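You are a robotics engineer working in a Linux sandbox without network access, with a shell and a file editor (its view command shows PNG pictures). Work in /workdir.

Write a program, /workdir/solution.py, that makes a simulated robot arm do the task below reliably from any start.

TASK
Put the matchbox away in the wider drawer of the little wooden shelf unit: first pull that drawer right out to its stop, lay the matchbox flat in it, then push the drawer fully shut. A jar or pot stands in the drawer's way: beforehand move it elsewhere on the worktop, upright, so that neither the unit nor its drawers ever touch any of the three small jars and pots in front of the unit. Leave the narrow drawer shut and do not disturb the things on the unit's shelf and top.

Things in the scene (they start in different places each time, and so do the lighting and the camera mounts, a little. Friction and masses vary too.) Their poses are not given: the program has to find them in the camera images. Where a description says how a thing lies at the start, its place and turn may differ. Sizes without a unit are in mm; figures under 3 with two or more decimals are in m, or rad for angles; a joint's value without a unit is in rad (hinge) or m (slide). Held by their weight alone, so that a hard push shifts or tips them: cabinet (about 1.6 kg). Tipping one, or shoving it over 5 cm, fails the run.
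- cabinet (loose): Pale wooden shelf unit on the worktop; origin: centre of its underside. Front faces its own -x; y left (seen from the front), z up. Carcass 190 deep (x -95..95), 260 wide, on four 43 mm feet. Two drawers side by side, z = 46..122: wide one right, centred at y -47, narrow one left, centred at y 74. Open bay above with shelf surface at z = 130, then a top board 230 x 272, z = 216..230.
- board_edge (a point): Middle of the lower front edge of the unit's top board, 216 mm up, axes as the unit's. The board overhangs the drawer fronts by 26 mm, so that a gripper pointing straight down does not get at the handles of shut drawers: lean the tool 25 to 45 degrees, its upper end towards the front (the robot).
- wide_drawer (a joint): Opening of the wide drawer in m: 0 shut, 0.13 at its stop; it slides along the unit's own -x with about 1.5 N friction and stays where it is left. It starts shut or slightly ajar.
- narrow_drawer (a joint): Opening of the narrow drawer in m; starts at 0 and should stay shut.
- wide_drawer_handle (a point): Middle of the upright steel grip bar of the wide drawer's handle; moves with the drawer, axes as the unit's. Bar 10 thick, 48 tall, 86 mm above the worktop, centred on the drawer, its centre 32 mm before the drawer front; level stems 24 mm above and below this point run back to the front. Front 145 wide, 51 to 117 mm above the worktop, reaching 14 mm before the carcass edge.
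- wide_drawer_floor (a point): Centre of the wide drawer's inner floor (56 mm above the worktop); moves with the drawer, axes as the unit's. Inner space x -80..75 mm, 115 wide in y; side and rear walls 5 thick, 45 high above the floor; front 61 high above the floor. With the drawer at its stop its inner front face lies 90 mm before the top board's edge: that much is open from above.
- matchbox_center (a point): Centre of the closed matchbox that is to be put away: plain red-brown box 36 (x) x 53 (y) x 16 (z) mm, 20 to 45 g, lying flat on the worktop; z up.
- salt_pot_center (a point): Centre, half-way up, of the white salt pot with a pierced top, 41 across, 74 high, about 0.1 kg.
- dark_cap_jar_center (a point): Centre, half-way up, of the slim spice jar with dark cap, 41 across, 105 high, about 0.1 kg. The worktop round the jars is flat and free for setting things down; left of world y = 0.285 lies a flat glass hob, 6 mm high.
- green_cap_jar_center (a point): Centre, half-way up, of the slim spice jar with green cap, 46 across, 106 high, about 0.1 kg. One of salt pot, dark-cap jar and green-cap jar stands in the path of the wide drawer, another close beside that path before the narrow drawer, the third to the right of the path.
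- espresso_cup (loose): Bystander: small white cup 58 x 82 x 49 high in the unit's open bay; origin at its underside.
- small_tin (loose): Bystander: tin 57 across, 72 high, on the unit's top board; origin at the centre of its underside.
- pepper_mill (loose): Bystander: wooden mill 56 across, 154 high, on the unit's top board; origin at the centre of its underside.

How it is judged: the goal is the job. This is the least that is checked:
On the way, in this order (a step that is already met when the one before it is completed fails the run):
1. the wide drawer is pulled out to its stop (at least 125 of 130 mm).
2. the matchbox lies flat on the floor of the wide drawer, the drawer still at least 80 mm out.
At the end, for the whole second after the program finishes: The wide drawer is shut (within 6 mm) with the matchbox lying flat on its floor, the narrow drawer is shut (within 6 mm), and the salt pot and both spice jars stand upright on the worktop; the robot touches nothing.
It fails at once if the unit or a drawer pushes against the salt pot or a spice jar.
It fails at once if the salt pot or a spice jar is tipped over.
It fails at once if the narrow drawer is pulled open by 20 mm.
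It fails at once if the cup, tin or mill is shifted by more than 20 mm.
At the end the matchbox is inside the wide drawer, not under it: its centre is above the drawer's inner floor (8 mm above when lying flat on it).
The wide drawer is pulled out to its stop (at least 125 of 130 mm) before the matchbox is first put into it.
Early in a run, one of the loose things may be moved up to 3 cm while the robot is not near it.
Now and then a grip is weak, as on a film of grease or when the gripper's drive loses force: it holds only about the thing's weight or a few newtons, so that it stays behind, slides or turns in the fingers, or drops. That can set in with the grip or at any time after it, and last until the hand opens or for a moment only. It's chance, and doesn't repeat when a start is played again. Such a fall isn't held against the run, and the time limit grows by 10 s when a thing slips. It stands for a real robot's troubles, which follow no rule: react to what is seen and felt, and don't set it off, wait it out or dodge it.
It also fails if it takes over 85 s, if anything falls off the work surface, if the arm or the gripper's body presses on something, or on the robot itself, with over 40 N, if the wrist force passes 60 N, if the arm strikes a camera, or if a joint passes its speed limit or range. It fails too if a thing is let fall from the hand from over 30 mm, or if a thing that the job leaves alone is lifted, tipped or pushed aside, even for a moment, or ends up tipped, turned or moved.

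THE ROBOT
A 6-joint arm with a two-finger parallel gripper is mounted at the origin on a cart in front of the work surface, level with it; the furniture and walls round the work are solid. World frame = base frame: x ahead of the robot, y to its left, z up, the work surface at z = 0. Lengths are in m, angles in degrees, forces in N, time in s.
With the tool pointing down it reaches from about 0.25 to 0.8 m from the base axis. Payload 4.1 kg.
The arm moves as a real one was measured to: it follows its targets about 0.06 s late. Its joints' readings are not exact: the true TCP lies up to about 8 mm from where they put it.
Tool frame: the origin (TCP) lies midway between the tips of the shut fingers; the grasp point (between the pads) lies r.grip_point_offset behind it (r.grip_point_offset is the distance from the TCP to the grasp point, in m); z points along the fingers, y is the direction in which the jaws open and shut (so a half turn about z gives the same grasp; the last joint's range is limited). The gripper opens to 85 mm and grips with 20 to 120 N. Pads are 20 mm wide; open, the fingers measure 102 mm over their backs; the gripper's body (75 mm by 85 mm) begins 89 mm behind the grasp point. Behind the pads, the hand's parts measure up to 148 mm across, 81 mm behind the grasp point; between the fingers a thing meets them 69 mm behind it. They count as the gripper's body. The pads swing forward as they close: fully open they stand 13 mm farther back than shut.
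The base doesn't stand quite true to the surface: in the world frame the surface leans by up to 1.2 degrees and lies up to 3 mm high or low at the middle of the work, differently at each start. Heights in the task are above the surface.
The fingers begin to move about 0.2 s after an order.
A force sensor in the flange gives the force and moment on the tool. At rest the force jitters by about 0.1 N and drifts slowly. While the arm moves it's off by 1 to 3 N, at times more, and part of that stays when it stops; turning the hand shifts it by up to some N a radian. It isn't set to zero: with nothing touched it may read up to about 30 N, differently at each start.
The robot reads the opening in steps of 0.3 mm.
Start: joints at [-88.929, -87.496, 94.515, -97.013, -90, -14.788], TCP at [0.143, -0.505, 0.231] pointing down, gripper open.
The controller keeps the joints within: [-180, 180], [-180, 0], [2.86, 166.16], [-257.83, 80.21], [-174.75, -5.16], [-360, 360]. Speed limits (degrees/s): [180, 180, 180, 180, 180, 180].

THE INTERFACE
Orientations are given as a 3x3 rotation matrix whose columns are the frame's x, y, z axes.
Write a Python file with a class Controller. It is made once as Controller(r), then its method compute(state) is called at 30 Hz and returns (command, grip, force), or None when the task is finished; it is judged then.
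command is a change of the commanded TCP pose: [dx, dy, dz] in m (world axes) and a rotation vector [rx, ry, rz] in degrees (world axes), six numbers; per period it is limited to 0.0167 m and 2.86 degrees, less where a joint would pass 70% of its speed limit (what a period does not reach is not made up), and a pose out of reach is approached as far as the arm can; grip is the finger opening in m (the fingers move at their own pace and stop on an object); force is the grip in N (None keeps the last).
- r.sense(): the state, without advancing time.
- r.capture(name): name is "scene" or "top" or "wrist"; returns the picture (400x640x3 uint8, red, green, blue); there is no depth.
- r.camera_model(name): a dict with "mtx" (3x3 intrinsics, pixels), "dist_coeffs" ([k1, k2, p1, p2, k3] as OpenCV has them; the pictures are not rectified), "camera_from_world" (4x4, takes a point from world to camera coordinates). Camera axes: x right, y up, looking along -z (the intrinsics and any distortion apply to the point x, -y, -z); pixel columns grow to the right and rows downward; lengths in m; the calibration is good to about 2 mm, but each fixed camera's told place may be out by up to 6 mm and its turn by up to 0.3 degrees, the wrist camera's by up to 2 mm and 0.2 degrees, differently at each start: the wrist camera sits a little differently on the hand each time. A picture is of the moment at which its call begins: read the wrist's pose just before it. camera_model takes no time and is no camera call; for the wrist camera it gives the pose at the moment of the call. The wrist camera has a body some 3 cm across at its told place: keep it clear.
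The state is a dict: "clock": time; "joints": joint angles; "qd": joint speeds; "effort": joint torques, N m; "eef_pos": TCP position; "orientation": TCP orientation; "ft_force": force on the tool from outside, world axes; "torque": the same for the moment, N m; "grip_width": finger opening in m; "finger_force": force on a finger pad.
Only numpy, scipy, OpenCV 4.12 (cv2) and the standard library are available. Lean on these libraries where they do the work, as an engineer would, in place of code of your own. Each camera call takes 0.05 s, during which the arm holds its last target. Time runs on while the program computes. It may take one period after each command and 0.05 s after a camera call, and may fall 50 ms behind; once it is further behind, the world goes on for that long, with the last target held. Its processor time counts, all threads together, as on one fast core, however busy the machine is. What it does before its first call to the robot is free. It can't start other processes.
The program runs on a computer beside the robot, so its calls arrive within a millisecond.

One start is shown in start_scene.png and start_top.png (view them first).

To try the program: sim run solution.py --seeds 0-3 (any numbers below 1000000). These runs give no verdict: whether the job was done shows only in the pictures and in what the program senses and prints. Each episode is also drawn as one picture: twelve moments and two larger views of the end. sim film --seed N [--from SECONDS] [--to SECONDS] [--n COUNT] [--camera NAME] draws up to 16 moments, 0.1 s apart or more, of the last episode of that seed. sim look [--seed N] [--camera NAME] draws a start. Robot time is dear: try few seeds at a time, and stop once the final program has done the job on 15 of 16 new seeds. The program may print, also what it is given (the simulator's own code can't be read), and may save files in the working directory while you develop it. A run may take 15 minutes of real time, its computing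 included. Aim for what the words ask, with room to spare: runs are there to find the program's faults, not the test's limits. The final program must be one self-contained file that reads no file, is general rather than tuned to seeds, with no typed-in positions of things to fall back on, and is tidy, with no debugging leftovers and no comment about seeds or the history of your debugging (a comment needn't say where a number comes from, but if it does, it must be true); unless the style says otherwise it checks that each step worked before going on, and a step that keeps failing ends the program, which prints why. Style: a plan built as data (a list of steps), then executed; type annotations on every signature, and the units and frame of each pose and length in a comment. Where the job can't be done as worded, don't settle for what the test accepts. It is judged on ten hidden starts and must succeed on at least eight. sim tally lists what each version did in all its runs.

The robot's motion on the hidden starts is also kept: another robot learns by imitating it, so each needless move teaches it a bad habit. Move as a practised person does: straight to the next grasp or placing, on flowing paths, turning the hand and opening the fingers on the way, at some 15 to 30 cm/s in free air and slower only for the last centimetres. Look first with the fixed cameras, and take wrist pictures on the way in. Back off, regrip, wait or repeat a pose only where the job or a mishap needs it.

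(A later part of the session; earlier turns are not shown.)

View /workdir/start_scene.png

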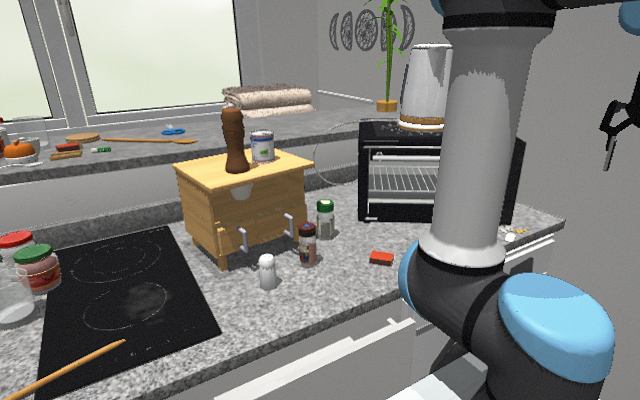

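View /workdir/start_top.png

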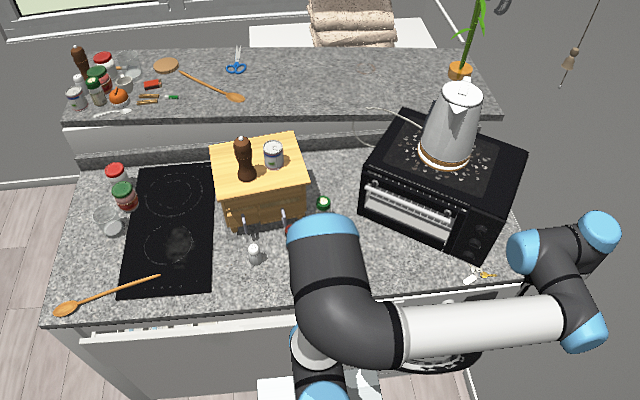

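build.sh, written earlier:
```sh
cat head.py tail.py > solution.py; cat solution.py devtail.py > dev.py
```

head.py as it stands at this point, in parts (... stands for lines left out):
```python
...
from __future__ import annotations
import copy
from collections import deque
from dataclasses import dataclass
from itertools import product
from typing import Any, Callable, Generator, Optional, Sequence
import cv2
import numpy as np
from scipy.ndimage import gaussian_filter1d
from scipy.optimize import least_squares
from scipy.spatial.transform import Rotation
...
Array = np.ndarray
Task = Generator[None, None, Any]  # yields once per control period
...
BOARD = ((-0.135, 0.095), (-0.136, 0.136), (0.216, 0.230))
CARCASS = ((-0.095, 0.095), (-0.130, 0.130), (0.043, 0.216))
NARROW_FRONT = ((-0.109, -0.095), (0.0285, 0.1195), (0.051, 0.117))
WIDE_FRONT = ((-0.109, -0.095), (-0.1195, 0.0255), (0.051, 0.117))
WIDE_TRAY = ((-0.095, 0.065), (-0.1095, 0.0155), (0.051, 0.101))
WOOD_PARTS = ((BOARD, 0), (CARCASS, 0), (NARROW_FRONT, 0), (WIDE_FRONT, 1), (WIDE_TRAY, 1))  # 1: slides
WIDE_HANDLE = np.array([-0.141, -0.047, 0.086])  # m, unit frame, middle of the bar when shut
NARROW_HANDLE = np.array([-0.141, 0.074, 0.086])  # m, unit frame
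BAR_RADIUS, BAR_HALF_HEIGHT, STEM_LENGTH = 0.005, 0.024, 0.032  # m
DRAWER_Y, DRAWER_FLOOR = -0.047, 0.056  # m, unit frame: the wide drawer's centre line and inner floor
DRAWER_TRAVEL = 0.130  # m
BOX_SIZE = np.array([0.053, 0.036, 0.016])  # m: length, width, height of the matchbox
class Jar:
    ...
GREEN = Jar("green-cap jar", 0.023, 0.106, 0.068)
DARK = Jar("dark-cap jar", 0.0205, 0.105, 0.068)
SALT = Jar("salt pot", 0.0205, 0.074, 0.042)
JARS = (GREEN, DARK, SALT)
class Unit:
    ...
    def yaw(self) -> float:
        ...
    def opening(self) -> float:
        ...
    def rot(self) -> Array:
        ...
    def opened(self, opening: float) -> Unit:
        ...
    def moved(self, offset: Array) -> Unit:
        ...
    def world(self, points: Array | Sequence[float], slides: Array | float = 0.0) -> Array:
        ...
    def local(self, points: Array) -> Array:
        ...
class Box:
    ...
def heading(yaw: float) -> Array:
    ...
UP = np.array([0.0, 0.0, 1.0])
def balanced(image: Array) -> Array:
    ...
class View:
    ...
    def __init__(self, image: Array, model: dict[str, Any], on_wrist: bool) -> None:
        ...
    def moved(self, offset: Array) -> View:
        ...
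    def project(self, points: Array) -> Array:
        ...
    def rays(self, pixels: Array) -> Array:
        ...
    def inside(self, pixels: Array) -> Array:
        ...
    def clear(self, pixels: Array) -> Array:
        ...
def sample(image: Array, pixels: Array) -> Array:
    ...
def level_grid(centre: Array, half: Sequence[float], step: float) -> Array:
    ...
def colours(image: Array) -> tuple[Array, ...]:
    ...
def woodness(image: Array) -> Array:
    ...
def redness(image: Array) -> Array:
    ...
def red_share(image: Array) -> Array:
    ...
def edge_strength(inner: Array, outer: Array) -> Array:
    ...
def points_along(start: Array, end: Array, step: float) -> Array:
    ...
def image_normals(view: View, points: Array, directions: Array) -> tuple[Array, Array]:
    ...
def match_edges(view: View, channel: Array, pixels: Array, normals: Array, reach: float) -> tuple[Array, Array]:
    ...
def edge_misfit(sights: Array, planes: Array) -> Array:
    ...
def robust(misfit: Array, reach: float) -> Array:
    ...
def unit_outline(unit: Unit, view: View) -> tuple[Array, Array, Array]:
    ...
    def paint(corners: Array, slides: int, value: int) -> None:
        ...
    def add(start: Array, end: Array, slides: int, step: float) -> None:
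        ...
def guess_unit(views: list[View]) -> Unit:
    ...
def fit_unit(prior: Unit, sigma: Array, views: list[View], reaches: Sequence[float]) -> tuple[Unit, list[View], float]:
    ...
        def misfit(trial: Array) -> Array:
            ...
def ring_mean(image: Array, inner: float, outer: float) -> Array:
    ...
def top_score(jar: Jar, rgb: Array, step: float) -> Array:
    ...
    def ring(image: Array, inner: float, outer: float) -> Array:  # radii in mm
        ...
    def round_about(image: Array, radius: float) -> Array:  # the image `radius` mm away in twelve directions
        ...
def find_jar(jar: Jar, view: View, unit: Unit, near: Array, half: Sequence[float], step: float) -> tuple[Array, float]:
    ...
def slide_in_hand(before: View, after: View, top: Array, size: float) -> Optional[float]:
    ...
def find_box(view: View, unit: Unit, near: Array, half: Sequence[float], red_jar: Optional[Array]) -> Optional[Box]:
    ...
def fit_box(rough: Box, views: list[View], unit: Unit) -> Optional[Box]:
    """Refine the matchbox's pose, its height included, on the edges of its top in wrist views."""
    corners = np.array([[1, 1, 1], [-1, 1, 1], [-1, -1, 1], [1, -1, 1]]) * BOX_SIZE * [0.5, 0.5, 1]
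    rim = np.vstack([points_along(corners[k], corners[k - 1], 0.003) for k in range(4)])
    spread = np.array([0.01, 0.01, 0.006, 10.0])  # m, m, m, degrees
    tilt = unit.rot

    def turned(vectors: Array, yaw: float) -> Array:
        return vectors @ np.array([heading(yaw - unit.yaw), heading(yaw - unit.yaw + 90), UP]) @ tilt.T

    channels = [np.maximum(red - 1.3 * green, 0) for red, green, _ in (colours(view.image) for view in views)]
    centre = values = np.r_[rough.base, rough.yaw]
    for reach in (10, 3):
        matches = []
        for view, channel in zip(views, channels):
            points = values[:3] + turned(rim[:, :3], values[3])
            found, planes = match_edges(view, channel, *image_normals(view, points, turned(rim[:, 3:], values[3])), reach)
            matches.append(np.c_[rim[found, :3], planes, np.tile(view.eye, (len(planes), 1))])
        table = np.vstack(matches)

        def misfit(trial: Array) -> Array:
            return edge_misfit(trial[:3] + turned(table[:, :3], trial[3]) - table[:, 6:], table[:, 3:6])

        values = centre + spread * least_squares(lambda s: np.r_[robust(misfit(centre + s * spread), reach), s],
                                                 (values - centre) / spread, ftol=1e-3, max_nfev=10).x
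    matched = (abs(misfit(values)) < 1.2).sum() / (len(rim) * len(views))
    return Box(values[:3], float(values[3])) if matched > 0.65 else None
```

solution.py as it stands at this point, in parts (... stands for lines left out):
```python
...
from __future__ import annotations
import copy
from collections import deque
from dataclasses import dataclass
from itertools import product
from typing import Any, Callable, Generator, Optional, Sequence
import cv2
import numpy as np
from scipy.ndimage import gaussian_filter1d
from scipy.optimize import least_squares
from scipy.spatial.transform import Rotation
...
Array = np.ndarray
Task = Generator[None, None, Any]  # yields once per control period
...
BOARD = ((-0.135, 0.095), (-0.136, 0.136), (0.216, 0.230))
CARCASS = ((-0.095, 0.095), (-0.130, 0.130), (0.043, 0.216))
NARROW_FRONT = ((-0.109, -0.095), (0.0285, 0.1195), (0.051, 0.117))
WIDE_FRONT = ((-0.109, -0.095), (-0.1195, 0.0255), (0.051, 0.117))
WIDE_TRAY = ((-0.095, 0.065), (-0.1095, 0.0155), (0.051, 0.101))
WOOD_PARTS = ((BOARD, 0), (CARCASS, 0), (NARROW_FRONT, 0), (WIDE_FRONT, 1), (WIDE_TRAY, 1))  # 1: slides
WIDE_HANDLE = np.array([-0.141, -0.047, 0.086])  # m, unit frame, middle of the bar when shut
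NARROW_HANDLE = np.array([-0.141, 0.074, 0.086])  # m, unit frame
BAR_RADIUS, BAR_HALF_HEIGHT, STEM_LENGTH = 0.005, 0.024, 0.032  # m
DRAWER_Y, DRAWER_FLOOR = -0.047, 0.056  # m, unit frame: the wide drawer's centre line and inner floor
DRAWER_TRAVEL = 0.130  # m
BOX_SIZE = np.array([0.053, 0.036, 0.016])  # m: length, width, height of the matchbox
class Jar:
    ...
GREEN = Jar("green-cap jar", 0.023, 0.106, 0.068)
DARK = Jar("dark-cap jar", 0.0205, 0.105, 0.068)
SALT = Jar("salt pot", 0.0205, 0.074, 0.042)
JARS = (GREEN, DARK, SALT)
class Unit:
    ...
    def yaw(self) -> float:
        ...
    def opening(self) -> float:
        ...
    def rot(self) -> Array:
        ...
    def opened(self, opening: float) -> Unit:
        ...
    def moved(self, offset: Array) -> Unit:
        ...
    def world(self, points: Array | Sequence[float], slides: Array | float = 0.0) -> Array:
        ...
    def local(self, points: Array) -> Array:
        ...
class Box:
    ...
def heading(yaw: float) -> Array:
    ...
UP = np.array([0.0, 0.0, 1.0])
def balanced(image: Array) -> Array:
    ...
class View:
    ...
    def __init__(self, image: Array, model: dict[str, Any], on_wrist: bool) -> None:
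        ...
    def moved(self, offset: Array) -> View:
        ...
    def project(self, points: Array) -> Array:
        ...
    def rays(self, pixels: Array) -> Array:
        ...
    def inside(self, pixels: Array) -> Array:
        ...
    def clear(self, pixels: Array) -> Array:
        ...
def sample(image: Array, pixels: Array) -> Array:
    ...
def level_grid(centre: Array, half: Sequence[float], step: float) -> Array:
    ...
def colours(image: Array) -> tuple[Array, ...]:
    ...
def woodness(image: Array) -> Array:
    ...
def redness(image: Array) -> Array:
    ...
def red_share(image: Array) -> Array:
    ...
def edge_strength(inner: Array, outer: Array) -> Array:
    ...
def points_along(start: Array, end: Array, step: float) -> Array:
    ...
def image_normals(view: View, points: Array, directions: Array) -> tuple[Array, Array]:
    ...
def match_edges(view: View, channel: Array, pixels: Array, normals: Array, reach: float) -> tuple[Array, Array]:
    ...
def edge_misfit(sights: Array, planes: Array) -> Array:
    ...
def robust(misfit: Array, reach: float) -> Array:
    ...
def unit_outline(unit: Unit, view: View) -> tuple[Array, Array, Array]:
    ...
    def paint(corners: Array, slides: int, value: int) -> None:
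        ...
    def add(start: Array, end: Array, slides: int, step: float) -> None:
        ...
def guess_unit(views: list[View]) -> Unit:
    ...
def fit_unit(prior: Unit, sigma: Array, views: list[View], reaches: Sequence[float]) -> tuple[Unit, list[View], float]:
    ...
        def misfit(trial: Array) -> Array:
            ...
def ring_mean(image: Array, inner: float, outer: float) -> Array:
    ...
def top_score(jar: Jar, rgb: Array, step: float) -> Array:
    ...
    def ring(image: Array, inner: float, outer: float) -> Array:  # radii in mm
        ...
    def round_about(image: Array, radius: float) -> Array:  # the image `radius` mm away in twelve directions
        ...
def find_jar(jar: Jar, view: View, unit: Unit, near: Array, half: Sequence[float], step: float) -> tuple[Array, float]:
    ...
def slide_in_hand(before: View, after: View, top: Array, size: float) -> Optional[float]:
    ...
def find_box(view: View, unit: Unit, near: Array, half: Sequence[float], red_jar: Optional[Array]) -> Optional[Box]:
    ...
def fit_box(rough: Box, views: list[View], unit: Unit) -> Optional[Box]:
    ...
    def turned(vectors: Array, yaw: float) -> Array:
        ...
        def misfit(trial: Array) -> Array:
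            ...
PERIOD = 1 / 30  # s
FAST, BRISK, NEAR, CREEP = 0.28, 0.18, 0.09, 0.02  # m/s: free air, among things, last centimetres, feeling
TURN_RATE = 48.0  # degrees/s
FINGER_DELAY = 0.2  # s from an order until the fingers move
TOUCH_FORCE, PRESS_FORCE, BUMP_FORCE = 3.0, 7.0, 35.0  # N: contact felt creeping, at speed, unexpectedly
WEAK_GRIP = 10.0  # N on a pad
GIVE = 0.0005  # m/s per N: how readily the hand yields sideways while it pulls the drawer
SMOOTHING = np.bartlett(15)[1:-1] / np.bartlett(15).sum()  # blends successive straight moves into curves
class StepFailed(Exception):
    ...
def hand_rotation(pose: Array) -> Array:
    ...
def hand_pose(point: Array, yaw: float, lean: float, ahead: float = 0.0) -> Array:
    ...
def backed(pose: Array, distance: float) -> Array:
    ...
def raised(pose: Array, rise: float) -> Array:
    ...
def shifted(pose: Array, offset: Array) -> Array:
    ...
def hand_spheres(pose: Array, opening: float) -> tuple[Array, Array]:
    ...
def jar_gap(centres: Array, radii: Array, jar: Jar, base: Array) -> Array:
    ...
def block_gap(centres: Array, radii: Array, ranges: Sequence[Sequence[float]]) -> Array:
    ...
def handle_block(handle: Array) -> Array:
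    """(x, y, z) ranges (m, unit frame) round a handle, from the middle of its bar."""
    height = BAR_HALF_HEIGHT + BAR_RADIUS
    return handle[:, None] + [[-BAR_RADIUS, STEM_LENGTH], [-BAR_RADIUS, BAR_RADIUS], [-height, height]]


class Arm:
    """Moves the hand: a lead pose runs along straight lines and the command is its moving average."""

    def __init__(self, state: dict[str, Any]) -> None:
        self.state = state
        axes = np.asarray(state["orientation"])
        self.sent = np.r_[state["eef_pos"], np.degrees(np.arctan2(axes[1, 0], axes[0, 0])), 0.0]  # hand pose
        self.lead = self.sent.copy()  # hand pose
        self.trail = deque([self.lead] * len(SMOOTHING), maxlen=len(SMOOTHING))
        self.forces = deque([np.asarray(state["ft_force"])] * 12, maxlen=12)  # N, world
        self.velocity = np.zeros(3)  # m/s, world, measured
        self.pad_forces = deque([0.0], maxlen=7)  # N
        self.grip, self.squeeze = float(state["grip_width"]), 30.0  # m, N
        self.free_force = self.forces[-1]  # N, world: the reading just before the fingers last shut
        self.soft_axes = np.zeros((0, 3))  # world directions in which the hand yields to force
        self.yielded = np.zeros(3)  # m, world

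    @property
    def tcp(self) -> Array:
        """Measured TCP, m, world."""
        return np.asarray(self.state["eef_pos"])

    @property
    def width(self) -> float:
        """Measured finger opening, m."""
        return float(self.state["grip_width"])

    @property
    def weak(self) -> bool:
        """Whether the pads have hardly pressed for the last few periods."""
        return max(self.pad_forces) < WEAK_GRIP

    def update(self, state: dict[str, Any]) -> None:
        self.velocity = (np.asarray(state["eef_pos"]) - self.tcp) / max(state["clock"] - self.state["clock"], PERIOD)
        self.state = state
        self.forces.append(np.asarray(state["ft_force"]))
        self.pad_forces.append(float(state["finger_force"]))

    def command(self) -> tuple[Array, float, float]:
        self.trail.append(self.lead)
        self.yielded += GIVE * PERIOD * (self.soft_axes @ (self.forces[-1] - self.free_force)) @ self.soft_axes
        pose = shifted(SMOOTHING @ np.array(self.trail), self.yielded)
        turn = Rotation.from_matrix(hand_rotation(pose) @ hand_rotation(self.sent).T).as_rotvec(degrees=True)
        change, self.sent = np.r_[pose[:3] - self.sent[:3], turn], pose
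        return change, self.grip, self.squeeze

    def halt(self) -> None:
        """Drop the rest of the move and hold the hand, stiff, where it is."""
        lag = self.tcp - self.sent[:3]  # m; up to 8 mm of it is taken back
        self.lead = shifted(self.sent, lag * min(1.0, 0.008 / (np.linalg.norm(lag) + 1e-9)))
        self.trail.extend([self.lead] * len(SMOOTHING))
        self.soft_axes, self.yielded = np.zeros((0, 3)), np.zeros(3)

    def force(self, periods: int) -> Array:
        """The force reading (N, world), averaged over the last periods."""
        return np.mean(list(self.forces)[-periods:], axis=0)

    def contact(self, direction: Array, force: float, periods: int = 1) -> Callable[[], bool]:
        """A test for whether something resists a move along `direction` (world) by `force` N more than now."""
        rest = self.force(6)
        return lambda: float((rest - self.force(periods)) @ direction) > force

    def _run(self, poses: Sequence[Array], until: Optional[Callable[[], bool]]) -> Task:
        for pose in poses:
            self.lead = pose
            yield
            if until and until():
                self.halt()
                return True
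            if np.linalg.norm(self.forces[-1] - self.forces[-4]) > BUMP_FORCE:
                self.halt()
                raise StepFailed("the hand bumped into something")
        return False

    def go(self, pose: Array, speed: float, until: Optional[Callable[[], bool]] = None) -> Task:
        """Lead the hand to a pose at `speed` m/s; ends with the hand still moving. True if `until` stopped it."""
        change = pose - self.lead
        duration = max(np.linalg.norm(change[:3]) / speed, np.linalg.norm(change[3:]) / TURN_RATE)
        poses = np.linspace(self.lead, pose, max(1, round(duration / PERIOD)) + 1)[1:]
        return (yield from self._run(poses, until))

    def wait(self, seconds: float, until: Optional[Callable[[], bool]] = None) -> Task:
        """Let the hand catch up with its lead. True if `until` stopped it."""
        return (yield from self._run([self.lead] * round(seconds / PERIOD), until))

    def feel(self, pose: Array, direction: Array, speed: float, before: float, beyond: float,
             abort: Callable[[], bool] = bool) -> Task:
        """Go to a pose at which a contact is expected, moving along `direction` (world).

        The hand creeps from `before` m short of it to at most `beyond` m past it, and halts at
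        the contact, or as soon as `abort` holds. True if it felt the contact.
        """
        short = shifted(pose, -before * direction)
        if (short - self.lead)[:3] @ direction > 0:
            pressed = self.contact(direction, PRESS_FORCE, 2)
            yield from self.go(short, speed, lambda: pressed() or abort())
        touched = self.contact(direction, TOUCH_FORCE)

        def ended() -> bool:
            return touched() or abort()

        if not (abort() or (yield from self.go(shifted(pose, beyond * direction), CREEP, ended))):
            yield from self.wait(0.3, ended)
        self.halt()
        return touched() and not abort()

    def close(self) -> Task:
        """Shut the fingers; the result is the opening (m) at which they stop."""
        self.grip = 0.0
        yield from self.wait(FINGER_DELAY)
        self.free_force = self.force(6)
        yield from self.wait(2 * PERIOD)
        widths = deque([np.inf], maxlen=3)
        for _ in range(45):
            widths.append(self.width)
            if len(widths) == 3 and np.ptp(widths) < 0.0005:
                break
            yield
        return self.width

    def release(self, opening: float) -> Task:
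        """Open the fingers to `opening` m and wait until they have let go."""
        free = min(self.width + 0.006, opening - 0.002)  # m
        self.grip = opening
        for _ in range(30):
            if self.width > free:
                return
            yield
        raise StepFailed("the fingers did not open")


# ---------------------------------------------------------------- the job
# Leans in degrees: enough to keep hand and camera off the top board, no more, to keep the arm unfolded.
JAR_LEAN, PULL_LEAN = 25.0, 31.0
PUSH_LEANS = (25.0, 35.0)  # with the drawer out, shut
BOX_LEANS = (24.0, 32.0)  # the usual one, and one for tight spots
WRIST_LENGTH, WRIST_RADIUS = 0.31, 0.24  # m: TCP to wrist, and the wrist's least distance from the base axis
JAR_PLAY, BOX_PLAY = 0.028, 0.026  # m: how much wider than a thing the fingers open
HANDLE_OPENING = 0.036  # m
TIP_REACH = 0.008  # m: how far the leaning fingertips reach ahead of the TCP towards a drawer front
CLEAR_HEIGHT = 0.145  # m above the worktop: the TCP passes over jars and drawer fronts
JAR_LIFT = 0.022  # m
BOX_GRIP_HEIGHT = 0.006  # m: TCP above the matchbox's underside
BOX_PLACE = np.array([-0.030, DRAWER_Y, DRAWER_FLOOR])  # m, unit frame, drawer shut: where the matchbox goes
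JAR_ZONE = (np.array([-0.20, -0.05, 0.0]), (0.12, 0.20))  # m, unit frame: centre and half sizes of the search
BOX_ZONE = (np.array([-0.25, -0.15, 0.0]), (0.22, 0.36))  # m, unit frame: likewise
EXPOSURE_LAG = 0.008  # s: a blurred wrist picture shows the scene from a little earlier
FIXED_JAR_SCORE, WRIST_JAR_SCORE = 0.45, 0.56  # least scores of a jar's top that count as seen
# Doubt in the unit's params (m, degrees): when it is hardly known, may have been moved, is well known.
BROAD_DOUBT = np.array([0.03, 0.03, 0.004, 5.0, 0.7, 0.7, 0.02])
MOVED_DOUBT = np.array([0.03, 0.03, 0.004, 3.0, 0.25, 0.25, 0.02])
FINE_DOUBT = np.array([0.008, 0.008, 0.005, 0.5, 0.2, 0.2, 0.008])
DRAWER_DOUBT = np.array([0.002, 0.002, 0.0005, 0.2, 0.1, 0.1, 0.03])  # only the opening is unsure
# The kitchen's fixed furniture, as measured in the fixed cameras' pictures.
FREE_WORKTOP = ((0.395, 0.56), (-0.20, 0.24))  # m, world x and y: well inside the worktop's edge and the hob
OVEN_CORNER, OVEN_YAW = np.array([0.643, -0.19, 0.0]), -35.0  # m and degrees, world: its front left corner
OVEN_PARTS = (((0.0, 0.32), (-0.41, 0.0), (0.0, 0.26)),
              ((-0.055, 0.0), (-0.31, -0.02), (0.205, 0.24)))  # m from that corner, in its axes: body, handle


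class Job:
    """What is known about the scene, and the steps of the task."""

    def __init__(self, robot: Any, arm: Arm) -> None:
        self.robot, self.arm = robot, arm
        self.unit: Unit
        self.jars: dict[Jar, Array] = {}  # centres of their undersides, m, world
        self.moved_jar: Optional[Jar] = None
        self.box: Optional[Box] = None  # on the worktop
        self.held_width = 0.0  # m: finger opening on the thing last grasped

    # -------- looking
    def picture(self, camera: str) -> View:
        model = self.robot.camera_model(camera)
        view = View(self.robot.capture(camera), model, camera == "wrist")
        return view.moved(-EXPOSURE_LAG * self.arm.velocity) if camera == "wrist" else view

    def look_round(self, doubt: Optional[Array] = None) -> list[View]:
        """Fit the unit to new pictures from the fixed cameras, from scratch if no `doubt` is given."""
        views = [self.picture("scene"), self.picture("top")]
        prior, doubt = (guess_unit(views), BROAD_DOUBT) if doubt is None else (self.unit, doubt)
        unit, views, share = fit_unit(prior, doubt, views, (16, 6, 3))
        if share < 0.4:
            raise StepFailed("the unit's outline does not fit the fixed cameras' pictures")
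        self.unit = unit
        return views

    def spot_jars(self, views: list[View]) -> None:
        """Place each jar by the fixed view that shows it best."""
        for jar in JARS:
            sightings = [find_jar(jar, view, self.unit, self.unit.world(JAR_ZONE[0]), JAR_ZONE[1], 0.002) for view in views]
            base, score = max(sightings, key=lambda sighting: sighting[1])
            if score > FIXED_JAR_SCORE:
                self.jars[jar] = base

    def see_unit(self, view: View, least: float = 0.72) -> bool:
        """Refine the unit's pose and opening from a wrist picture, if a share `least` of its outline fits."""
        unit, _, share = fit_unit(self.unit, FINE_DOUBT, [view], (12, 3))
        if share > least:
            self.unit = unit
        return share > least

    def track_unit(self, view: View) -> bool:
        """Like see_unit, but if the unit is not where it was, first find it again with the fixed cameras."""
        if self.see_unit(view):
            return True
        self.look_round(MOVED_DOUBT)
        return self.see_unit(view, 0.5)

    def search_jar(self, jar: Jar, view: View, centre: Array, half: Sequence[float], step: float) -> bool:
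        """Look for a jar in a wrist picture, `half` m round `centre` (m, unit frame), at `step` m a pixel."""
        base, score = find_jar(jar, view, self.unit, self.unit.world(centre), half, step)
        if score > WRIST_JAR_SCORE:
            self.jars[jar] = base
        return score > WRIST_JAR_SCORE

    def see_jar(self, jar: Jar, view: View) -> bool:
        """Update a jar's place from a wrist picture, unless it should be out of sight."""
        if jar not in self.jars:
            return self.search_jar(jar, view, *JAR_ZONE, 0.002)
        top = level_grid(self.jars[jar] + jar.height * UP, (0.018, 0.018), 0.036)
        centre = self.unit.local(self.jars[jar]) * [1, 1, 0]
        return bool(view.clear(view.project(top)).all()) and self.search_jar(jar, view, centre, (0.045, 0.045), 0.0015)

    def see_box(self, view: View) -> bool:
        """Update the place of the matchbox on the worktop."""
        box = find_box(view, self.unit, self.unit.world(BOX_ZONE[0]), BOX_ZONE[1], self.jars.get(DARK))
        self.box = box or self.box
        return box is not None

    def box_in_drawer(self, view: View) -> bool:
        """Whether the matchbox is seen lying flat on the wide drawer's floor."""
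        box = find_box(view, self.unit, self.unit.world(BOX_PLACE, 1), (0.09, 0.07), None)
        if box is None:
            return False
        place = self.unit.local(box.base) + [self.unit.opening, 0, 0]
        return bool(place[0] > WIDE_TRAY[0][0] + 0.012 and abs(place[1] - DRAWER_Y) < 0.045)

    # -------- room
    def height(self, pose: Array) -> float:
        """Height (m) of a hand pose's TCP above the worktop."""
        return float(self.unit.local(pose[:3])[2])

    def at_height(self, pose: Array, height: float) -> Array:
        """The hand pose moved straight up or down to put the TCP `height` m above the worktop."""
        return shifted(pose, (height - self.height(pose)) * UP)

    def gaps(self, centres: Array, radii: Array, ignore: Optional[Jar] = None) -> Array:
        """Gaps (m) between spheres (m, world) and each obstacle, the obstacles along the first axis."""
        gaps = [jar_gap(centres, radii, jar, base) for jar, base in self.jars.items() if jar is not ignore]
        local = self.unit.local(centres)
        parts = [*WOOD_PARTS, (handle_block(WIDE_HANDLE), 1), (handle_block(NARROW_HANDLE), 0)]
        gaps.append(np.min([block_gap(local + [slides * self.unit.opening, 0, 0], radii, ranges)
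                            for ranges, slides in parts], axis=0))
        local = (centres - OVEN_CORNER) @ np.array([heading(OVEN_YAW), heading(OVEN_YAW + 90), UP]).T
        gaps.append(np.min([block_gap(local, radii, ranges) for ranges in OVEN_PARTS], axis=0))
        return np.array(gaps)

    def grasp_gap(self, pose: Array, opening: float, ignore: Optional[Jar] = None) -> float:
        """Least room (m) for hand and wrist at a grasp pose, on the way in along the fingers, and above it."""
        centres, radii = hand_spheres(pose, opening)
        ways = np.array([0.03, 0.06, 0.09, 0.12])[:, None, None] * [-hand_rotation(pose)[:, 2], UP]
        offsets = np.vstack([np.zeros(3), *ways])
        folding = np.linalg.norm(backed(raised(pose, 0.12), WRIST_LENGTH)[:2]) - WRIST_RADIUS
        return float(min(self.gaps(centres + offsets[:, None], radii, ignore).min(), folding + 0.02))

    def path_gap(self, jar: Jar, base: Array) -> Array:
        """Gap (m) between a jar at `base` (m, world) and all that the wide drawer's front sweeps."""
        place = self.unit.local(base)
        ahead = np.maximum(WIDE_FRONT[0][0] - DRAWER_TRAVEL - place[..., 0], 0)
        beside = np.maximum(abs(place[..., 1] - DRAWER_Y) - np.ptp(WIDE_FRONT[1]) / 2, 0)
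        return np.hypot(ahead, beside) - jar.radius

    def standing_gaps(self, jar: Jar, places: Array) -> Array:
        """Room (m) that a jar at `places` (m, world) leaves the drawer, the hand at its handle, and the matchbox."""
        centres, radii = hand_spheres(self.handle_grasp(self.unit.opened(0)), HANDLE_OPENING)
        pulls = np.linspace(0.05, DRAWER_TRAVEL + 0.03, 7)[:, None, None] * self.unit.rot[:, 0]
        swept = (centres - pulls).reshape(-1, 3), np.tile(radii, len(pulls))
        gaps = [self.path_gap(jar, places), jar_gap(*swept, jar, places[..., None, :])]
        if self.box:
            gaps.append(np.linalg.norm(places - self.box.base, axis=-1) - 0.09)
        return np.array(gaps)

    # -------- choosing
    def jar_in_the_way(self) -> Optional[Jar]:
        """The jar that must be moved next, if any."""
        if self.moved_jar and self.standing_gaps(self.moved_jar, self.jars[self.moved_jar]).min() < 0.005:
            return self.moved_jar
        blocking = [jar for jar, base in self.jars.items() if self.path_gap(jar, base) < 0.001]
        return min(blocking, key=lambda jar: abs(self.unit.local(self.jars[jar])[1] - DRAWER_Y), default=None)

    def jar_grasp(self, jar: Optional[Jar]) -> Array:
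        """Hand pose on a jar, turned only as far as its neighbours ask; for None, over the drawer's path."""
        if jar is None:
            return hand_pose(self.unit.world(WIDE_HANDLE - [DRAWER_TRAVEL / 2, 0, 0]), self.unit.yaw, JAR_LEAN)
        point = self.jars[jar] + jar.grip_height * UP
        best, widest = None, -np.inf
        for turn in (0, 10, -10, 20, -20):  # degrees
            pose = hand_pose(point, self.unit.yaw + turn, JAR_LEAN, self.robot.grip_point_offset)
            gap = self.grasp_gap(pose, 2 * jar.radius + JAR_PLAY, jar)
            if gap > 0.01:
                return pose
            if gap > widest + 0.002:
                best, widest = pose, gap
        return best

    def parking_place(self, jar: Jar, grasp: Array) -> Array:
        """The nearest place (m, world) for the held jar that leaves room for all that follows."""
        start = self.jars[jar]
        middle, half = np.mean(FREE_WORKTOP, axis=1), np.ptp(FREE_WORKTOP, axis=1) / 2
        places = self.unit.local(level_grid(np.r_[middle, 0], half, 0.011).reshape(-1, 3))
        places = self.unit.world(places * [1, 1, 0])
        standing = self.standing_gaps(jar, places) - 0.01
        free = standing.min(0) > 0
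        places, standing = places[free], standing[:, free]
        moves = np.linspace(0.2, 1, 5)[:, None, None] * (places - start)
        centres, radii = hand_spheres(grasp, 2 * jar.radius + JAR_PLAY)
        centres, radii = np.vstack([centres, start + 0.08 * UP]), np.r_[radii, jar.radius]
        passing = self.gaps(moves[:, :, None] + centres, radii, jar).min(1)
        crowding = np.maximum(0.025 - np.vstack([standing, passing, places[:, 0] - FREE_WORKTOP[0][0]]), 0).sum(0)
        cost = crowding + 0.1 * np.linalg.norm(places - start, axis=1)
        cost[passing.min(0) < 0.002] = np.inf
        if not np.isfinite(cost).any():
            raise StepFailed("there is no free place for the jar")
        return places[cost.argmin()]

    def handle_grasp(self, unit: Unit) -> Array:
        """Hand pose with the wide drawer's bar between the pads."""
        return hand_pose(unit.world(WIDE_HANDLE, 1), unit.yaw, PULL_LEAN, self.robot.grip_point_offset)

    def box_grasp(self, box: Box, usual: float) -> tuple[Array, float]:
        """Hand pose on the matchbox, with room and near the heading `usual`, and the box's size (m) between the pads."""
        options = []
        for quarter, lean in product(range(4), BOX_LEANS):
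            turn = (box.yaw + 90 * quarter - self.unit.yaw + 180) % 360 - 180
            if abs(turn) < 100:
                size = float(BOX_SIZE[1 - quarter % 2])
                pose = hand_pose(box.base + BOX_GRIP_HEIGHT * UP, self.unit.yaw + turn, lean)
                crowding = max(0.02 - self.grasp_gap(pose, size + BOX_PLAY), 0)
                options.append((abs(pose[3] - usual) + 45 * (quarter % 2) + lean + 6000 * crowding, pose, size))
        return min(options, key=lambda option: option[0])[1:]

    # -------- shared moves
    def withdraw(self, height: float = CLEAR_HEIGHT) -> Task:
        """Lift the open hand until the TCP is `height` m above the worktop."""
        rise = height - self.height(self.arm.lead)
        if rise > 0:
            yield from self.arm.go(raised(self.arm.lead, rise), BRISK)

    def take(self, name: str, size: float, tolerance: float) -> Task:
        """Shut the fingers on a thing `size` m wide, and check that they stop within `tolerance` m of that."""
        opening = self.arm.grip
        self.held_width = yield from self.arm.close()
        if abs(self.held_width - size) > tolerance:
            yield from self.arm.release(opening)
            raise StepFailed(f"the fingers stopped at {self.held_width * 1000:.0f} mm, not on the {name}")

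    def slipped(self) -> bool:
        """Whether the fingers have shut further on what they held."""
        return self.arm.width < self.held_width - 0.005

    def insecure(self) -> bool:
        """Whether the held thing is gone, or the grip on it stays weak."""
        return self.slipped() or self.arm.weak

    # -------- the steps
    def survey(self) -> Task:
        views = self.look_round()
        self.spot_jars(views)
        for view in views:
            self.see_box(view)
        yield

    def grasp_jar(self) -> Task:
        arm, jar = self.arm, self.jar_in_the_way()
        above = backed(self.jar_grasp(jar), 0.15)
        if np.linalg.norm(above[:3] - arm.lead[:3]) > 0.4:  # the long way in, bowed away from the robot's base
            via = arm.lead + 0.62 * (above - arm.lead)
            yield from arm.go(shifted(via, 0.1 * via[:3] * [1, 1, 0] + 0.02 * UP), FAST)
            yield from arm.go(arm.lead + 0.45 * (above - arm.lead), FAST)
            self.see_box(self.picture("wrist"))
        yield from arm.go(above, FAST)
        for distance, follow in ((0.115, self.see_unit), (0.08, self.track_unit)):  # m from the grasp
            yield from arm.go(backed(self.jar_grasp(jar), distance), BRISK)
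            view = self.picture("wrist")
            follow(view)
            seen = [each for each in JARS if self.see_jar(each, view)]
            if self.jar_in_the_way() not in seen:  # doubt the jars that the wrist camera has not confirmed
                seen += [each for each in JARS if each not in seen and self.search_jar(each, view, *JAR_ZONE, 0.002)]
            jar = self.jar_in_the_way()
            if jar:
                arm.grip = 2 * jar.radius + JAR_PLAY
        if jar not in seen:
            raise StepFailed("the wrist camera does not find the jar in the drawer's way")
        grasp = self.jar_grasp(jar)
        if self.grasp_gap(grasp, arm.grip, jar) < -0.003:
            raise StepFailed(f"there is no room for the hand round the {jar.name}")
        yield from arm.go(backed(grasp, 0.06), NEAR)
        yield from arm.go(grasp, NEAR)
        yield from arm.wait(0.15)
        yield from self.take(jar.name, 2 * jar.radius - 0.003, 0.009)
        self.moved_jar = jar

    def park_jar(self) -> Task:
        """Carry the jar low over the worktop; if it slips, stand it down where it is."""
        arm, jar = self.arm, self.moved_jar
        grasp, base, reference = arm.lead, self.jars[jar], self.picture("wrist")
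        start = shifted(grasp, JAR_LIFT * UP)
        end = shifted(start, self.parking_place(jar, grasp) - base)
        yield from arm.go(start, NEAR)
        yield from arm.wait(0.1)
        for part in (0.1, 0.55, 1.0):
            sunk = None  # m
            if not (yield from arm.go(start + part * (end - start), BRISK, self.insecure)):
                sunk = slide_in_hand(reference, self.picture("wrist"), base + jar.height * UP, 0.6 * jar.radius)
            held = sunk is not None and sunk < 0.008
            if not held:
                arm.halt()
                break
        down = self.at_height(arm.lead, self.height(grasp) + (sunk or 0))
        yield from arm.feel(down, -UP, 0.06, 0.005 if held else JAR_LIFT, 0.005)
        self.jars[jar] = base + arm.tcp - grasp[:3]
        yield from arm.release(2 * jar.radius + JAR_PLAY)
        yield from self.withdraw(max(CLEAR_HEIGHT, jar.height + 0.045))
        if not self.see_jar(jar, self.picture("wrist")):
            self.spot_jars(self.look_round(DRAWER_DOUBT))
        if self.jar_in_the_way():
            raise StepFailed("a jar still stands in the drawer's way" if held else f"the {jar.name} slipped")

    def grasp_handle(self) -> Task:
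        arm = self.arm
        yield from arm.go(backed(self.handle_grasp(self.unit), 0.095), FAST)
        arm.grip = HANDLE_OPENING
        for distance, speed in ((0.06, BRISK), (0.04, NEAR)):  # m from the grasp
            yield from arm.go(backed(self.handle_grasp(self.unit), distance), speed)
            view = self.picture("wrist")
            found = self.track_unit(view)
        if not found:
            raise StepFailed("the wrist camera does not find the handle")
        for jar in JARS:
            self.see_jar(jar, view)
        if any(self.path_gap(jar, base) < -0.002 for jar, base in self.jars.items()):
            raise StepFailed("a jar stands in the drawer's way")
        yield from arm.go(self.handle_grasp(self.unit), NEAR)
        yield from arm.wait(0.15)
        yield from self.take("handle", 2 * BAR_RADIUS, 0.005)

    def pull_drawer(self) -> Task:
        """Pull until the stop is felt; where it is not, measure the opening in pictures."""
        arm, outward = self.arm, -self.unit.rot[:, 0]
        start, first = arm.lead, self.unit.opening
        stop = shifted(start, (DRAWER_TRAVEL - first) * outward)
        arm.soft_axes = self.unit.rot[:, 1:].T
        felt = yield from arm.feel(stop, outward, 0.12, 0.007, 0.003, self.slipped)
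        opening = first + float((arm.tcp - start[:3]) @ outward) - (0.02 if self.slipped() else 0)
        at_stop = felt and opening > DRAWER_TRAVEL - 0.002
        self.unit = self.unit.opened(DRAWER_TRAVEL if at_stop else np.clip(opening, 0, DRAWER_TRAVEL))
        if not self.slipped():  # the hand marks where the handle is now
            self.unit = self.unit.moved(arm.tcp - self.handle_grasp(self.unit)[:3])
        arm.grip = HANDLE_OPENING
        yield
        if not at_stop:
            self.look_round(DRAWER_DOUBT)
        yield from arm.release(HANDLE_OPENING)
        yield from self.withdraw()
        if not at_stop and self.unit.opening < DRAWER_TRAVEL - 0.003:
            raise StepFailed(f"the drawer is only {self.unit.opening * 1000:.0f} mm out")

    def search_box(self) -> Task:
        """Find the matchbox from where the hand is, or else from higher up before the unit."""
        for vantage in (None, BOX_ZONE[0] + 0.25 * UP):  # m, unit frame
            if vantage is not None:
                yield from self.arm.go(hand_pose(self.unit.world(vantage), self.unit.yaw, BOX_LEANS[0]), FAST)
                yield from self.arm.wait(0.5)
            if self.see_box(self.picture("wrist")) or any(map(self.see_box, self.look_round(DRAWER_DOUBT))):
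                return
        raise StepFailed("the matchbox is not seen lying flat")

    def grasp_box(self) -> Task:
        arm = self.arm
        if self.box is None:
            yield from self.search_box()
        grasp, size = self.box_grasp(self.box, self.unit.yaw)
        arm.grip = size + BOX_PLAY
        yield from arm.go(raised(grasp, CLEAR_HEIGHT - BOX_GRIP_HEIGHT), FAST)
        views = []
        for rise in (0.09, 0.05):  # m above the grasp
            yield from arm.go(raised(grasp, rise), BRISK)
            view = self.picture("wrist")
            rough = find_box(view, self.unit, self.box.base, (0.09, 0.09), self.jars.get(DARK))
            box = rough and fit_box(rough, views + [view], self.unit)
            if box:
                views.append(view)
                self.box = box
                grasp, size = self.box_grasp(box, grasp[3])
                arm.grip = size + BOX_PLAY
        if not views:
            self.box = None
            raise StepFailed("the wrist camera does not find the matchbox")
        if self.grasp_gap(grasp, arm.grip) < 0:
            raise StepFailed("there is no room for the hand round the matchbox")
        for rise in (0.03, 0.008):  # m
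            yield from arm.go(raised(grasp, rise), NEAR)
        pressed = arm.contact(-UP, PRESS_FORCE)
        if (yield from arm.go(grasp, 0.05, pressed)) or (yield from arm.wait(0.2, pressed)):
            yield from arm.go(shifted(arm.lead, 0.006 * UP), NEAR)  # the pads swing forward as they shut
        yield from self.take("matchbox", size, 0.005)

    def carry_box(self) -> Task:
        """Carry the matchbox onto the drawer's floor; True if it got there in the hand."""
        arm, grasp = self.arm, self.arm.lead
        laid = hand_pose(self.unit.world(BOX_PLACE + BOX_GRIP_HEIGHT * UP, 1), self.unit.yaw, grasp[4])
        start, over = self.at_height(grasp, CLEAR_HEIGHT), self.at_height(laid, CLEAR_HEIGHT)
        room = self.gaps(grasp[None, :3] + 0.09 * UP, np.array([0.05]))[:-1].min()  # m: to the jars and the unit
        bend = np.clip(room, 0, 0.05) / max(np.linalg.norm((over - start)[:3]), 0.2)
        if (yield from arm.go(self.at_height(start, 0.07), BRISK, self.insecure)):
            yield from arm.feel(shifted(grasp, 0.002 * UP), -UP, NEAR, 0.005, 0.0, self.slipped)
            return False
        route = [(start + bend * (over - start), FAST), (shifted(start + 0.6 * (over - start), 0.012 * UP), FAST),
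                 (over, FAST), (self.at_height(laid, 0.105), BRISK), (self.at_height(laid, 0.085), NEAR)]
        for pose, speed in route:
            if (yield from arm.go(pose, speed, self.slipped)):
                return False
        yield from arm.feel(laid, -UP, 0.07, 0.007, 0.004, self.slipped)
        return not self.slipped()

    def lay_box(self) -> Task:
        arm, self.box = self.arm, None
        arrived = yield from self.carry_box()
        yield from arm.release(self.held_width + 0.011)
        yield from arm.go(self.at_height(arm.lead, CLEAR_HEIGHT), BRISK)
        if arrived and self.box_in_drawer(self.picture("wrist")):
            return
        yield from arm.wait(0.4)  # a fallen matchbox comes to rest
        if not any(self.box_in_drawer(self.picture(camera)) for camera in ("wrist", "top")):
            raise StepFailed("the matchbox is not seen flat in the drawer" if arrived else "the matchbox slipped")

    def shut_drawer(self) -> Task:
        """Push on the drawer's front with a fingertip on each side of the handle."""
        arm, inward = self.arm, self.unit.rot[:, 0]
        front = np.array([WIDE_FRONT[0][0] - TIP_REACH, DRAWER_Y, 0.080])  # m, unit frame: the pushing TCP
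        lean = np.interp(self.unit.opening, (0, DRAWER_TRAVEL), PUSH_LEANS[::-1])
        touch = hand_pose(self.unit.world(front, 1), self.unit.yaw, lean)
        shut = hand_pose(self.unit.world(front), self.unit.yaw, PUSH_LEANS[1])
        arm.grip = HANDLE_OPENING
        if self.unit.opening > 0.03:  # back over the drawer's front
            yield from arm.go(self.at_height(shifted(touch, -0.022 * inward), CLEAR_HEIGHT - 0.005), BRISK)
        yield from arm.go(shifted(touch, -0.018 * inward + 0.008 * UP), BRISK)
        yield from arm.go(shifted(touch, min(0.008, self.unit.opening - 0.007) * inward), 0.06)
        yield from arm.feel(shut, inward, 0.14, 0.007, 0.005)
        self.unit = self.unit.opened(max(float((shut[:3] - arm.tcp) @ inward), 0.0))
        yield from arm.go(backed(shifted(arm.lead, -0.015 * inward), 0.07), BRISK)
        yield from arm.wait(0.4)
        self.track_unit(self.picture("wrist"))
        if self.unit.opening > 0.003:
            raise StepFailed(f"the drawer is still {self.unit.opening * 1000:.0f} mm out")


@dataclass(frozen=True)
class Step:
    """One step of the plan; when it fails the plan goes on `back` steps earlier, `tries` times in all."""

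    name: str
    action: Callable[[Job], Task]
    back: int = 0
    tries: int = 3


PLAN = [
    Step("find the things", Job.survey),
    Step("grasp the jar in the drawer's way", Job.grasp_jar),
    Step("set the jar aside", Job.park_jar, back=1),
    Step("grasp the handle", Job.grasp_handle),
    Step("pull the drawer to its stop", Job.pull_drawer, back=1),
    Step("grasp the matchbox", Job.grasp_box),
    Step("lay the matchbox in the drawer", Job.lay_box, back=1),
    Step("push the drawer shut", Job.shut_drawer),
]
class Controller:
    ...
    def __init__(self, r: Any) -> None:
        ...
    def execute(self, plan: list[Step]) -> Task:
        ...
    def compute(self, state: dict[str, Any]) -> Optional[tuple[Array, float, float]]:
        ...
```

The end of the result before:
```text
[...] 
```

```bash
cd /workdir; python3 - <<'E'
h=open('head.py').read()
h=h.replace('''    channels = [np.maximum(red - 1.3 * green, 0) for red, green, _ in (colours(view.image) for view in views)]
''','''    channels = [redness(view.image) for view in views]
''')
open('head.py','w').write(h)
E
sh build.sh
cat > inject.py <<'E'

_C2=Controller
_take=Job.take
def _take2(s,name,size,tol):
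    if name=='matchbox' and not hasattr(s,'probed'):
        s.probed=1;a=s.arm;g=a.lead;o=a.grip;a.grip=size+.006
        yield from a.wait(.6)
        yield from a.feel(shifted(g,-.004*UP),-UP,.02,.004,.008)
        print('table touch: TCP above box base mm',round((a.tcp[2]-s.box.base[2])*1e3,1),'lean',g[4],'size',size)
        yield from a.go(g,.05);yield from a.wait(.3)
    yield from _take(s,name,size,tol)
Job.take=_take2
class Controller(_C2):
    def __init__(s,r):
        super().__init__(r);s.t0={};s.rng=np.random.default_rng(int(abs(r.camera_model('top')['camera_from_world'][0,3])*1e6))
        s.when={'park_jar':s.rng.uniform(.2,1.1),'pull_drawer':s.rng.uniform(.1,.8),'lay_box':s.rng.uniform(.3,1.6)};print(s.when)
    def compute(s,st):
        o=super().compute(st);n=_L['log'][-1][3]
        if o is not None and n in s.when:
            t=st['clock']-s.t0.setdefault(n,st['clock'])
            if s.when[n]<t<s.when[n]+{'park_jar':.1,'pull_drawer':.15,'lay_box':.1}[n]: o=(o[0],s.job.held_width+.005,o[2])
        return o
E
cat dev.py inject.py > devi.py; rm d/r*.pkl; sim run devi.py --seeds 14-17 | grep -v drawn
```

```text
seed 14: ran (30.04 s, 0.23 s of it while the program computed)
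  peaks (forces smoothed over 0.04 s; joint_speed as a share of its limit): {'wrist_N': 14.35, 'joint_speed': 0.34}
  printed:
    {'park_jar': 0.6360278043586461, 'pull_drawer': 0.7566340388482277, 'lay_box': 1.0436928683022544}
    Trying again to set the jar aside: the dark-cap jar slipped.
    Trying again to pull the drawer to its stop: the drawer is only 98 mm out.
    table touch: TCP above box base mm -2.1 lean 24.0 size 0.036
    Trying again to lay the matchbox in the drawer: the matchbox slipped.
    Trying again to grasp the matchbox: the matchbox is not seen lying flat.
    Trying again to grasp the matchbox: the matchbox is not seen lying flat.
    Stopped: could not grasp the matchbox: the matchbox is not seen lying flat.
    key 282203
seed 15: ran (35.33 s, 0.15 s of it while the program computed)
  peaks (forces smoothed over 0.04 s; joint_speed as a share of its limit): {'wrist_N': 10.2, 'joint_speed': 0.59}
  printed:
    {'park_jar': 0.29183273811626603, 'pull_drawer': 0.18333617276823733, 'lay_box': 0.42119132866850906}
    Trying again to set the jar aside: the dark-cap jar slipped.
    Trying again to pull the drawer to its stop: the drawer is only 40 mm out.
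    table touch: TCP above box base mm -0.8 lean 24.0 size 0.036
    Trying again to lay the matchbox in the drawer: the matchbox slipped.
    Done: the matchbox is put away.
    key 254706
seed 16: ran (30.22 s, 0.21 s of it while the program computed)
  peaks (forces smoothed over 0.04 s; joint_speed as a share of its limit): {'wrist_N': 9.84, 'joint_speed': 0.36}
  printed:
    {'park_jar': 0.9228009816513696, 'pull_drawer': 0.33512312670844935, 'lay_box': 1.4674858710832055}
    Trying again to pull the drawer to its stop: the drawer is only 115 mm out.
    Trying again to pull the drawer to its stop: the drawer is only 124 mm out.
    table touch: TCP above box base mm -0.8 lean 24.0 size 0.036
    Trying again to lay the matchbox in the drawer: the matchbox slipped.
    Trying again to grasp the matchbox: the wrist camera does not find the matchbox.
    Trying again to grasp the matchbox: the wrist camera does not find the matchbox.
    Stopped: could not grasp the matchbox: the wrist camera does not find the matchbox.
    key 253745
seed 17: stopped at 26.32 s: the force at the wrist passed 60 N (26.32 s, 0.12 s of it while the program computed)
  peaks (forces smoothed over 0.04 s; joint_speed as a share of its limit): {'wrist_N': 61.49, 'joint_speed': 0.23}
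  printed:
    {'park_jar': 0.6404777631457321, 'pull_drawer': 0.562028514017003, 'lay_box': 0.7495753794993265}
    Trying again to set the jar aside: the green-cap jar slipped.
    Trying again to pull the drawer to its stop: the drawer is only 82 mm out.
    table touch: TCP above box base mm -3.2 lean 24.0 size 0.036
    Trying again to lay the matchbox in the drawer: the matchbox slipped.
    Trying again to grasp the matchbox: there is no room for the hand round the matchbox.
4 run
```

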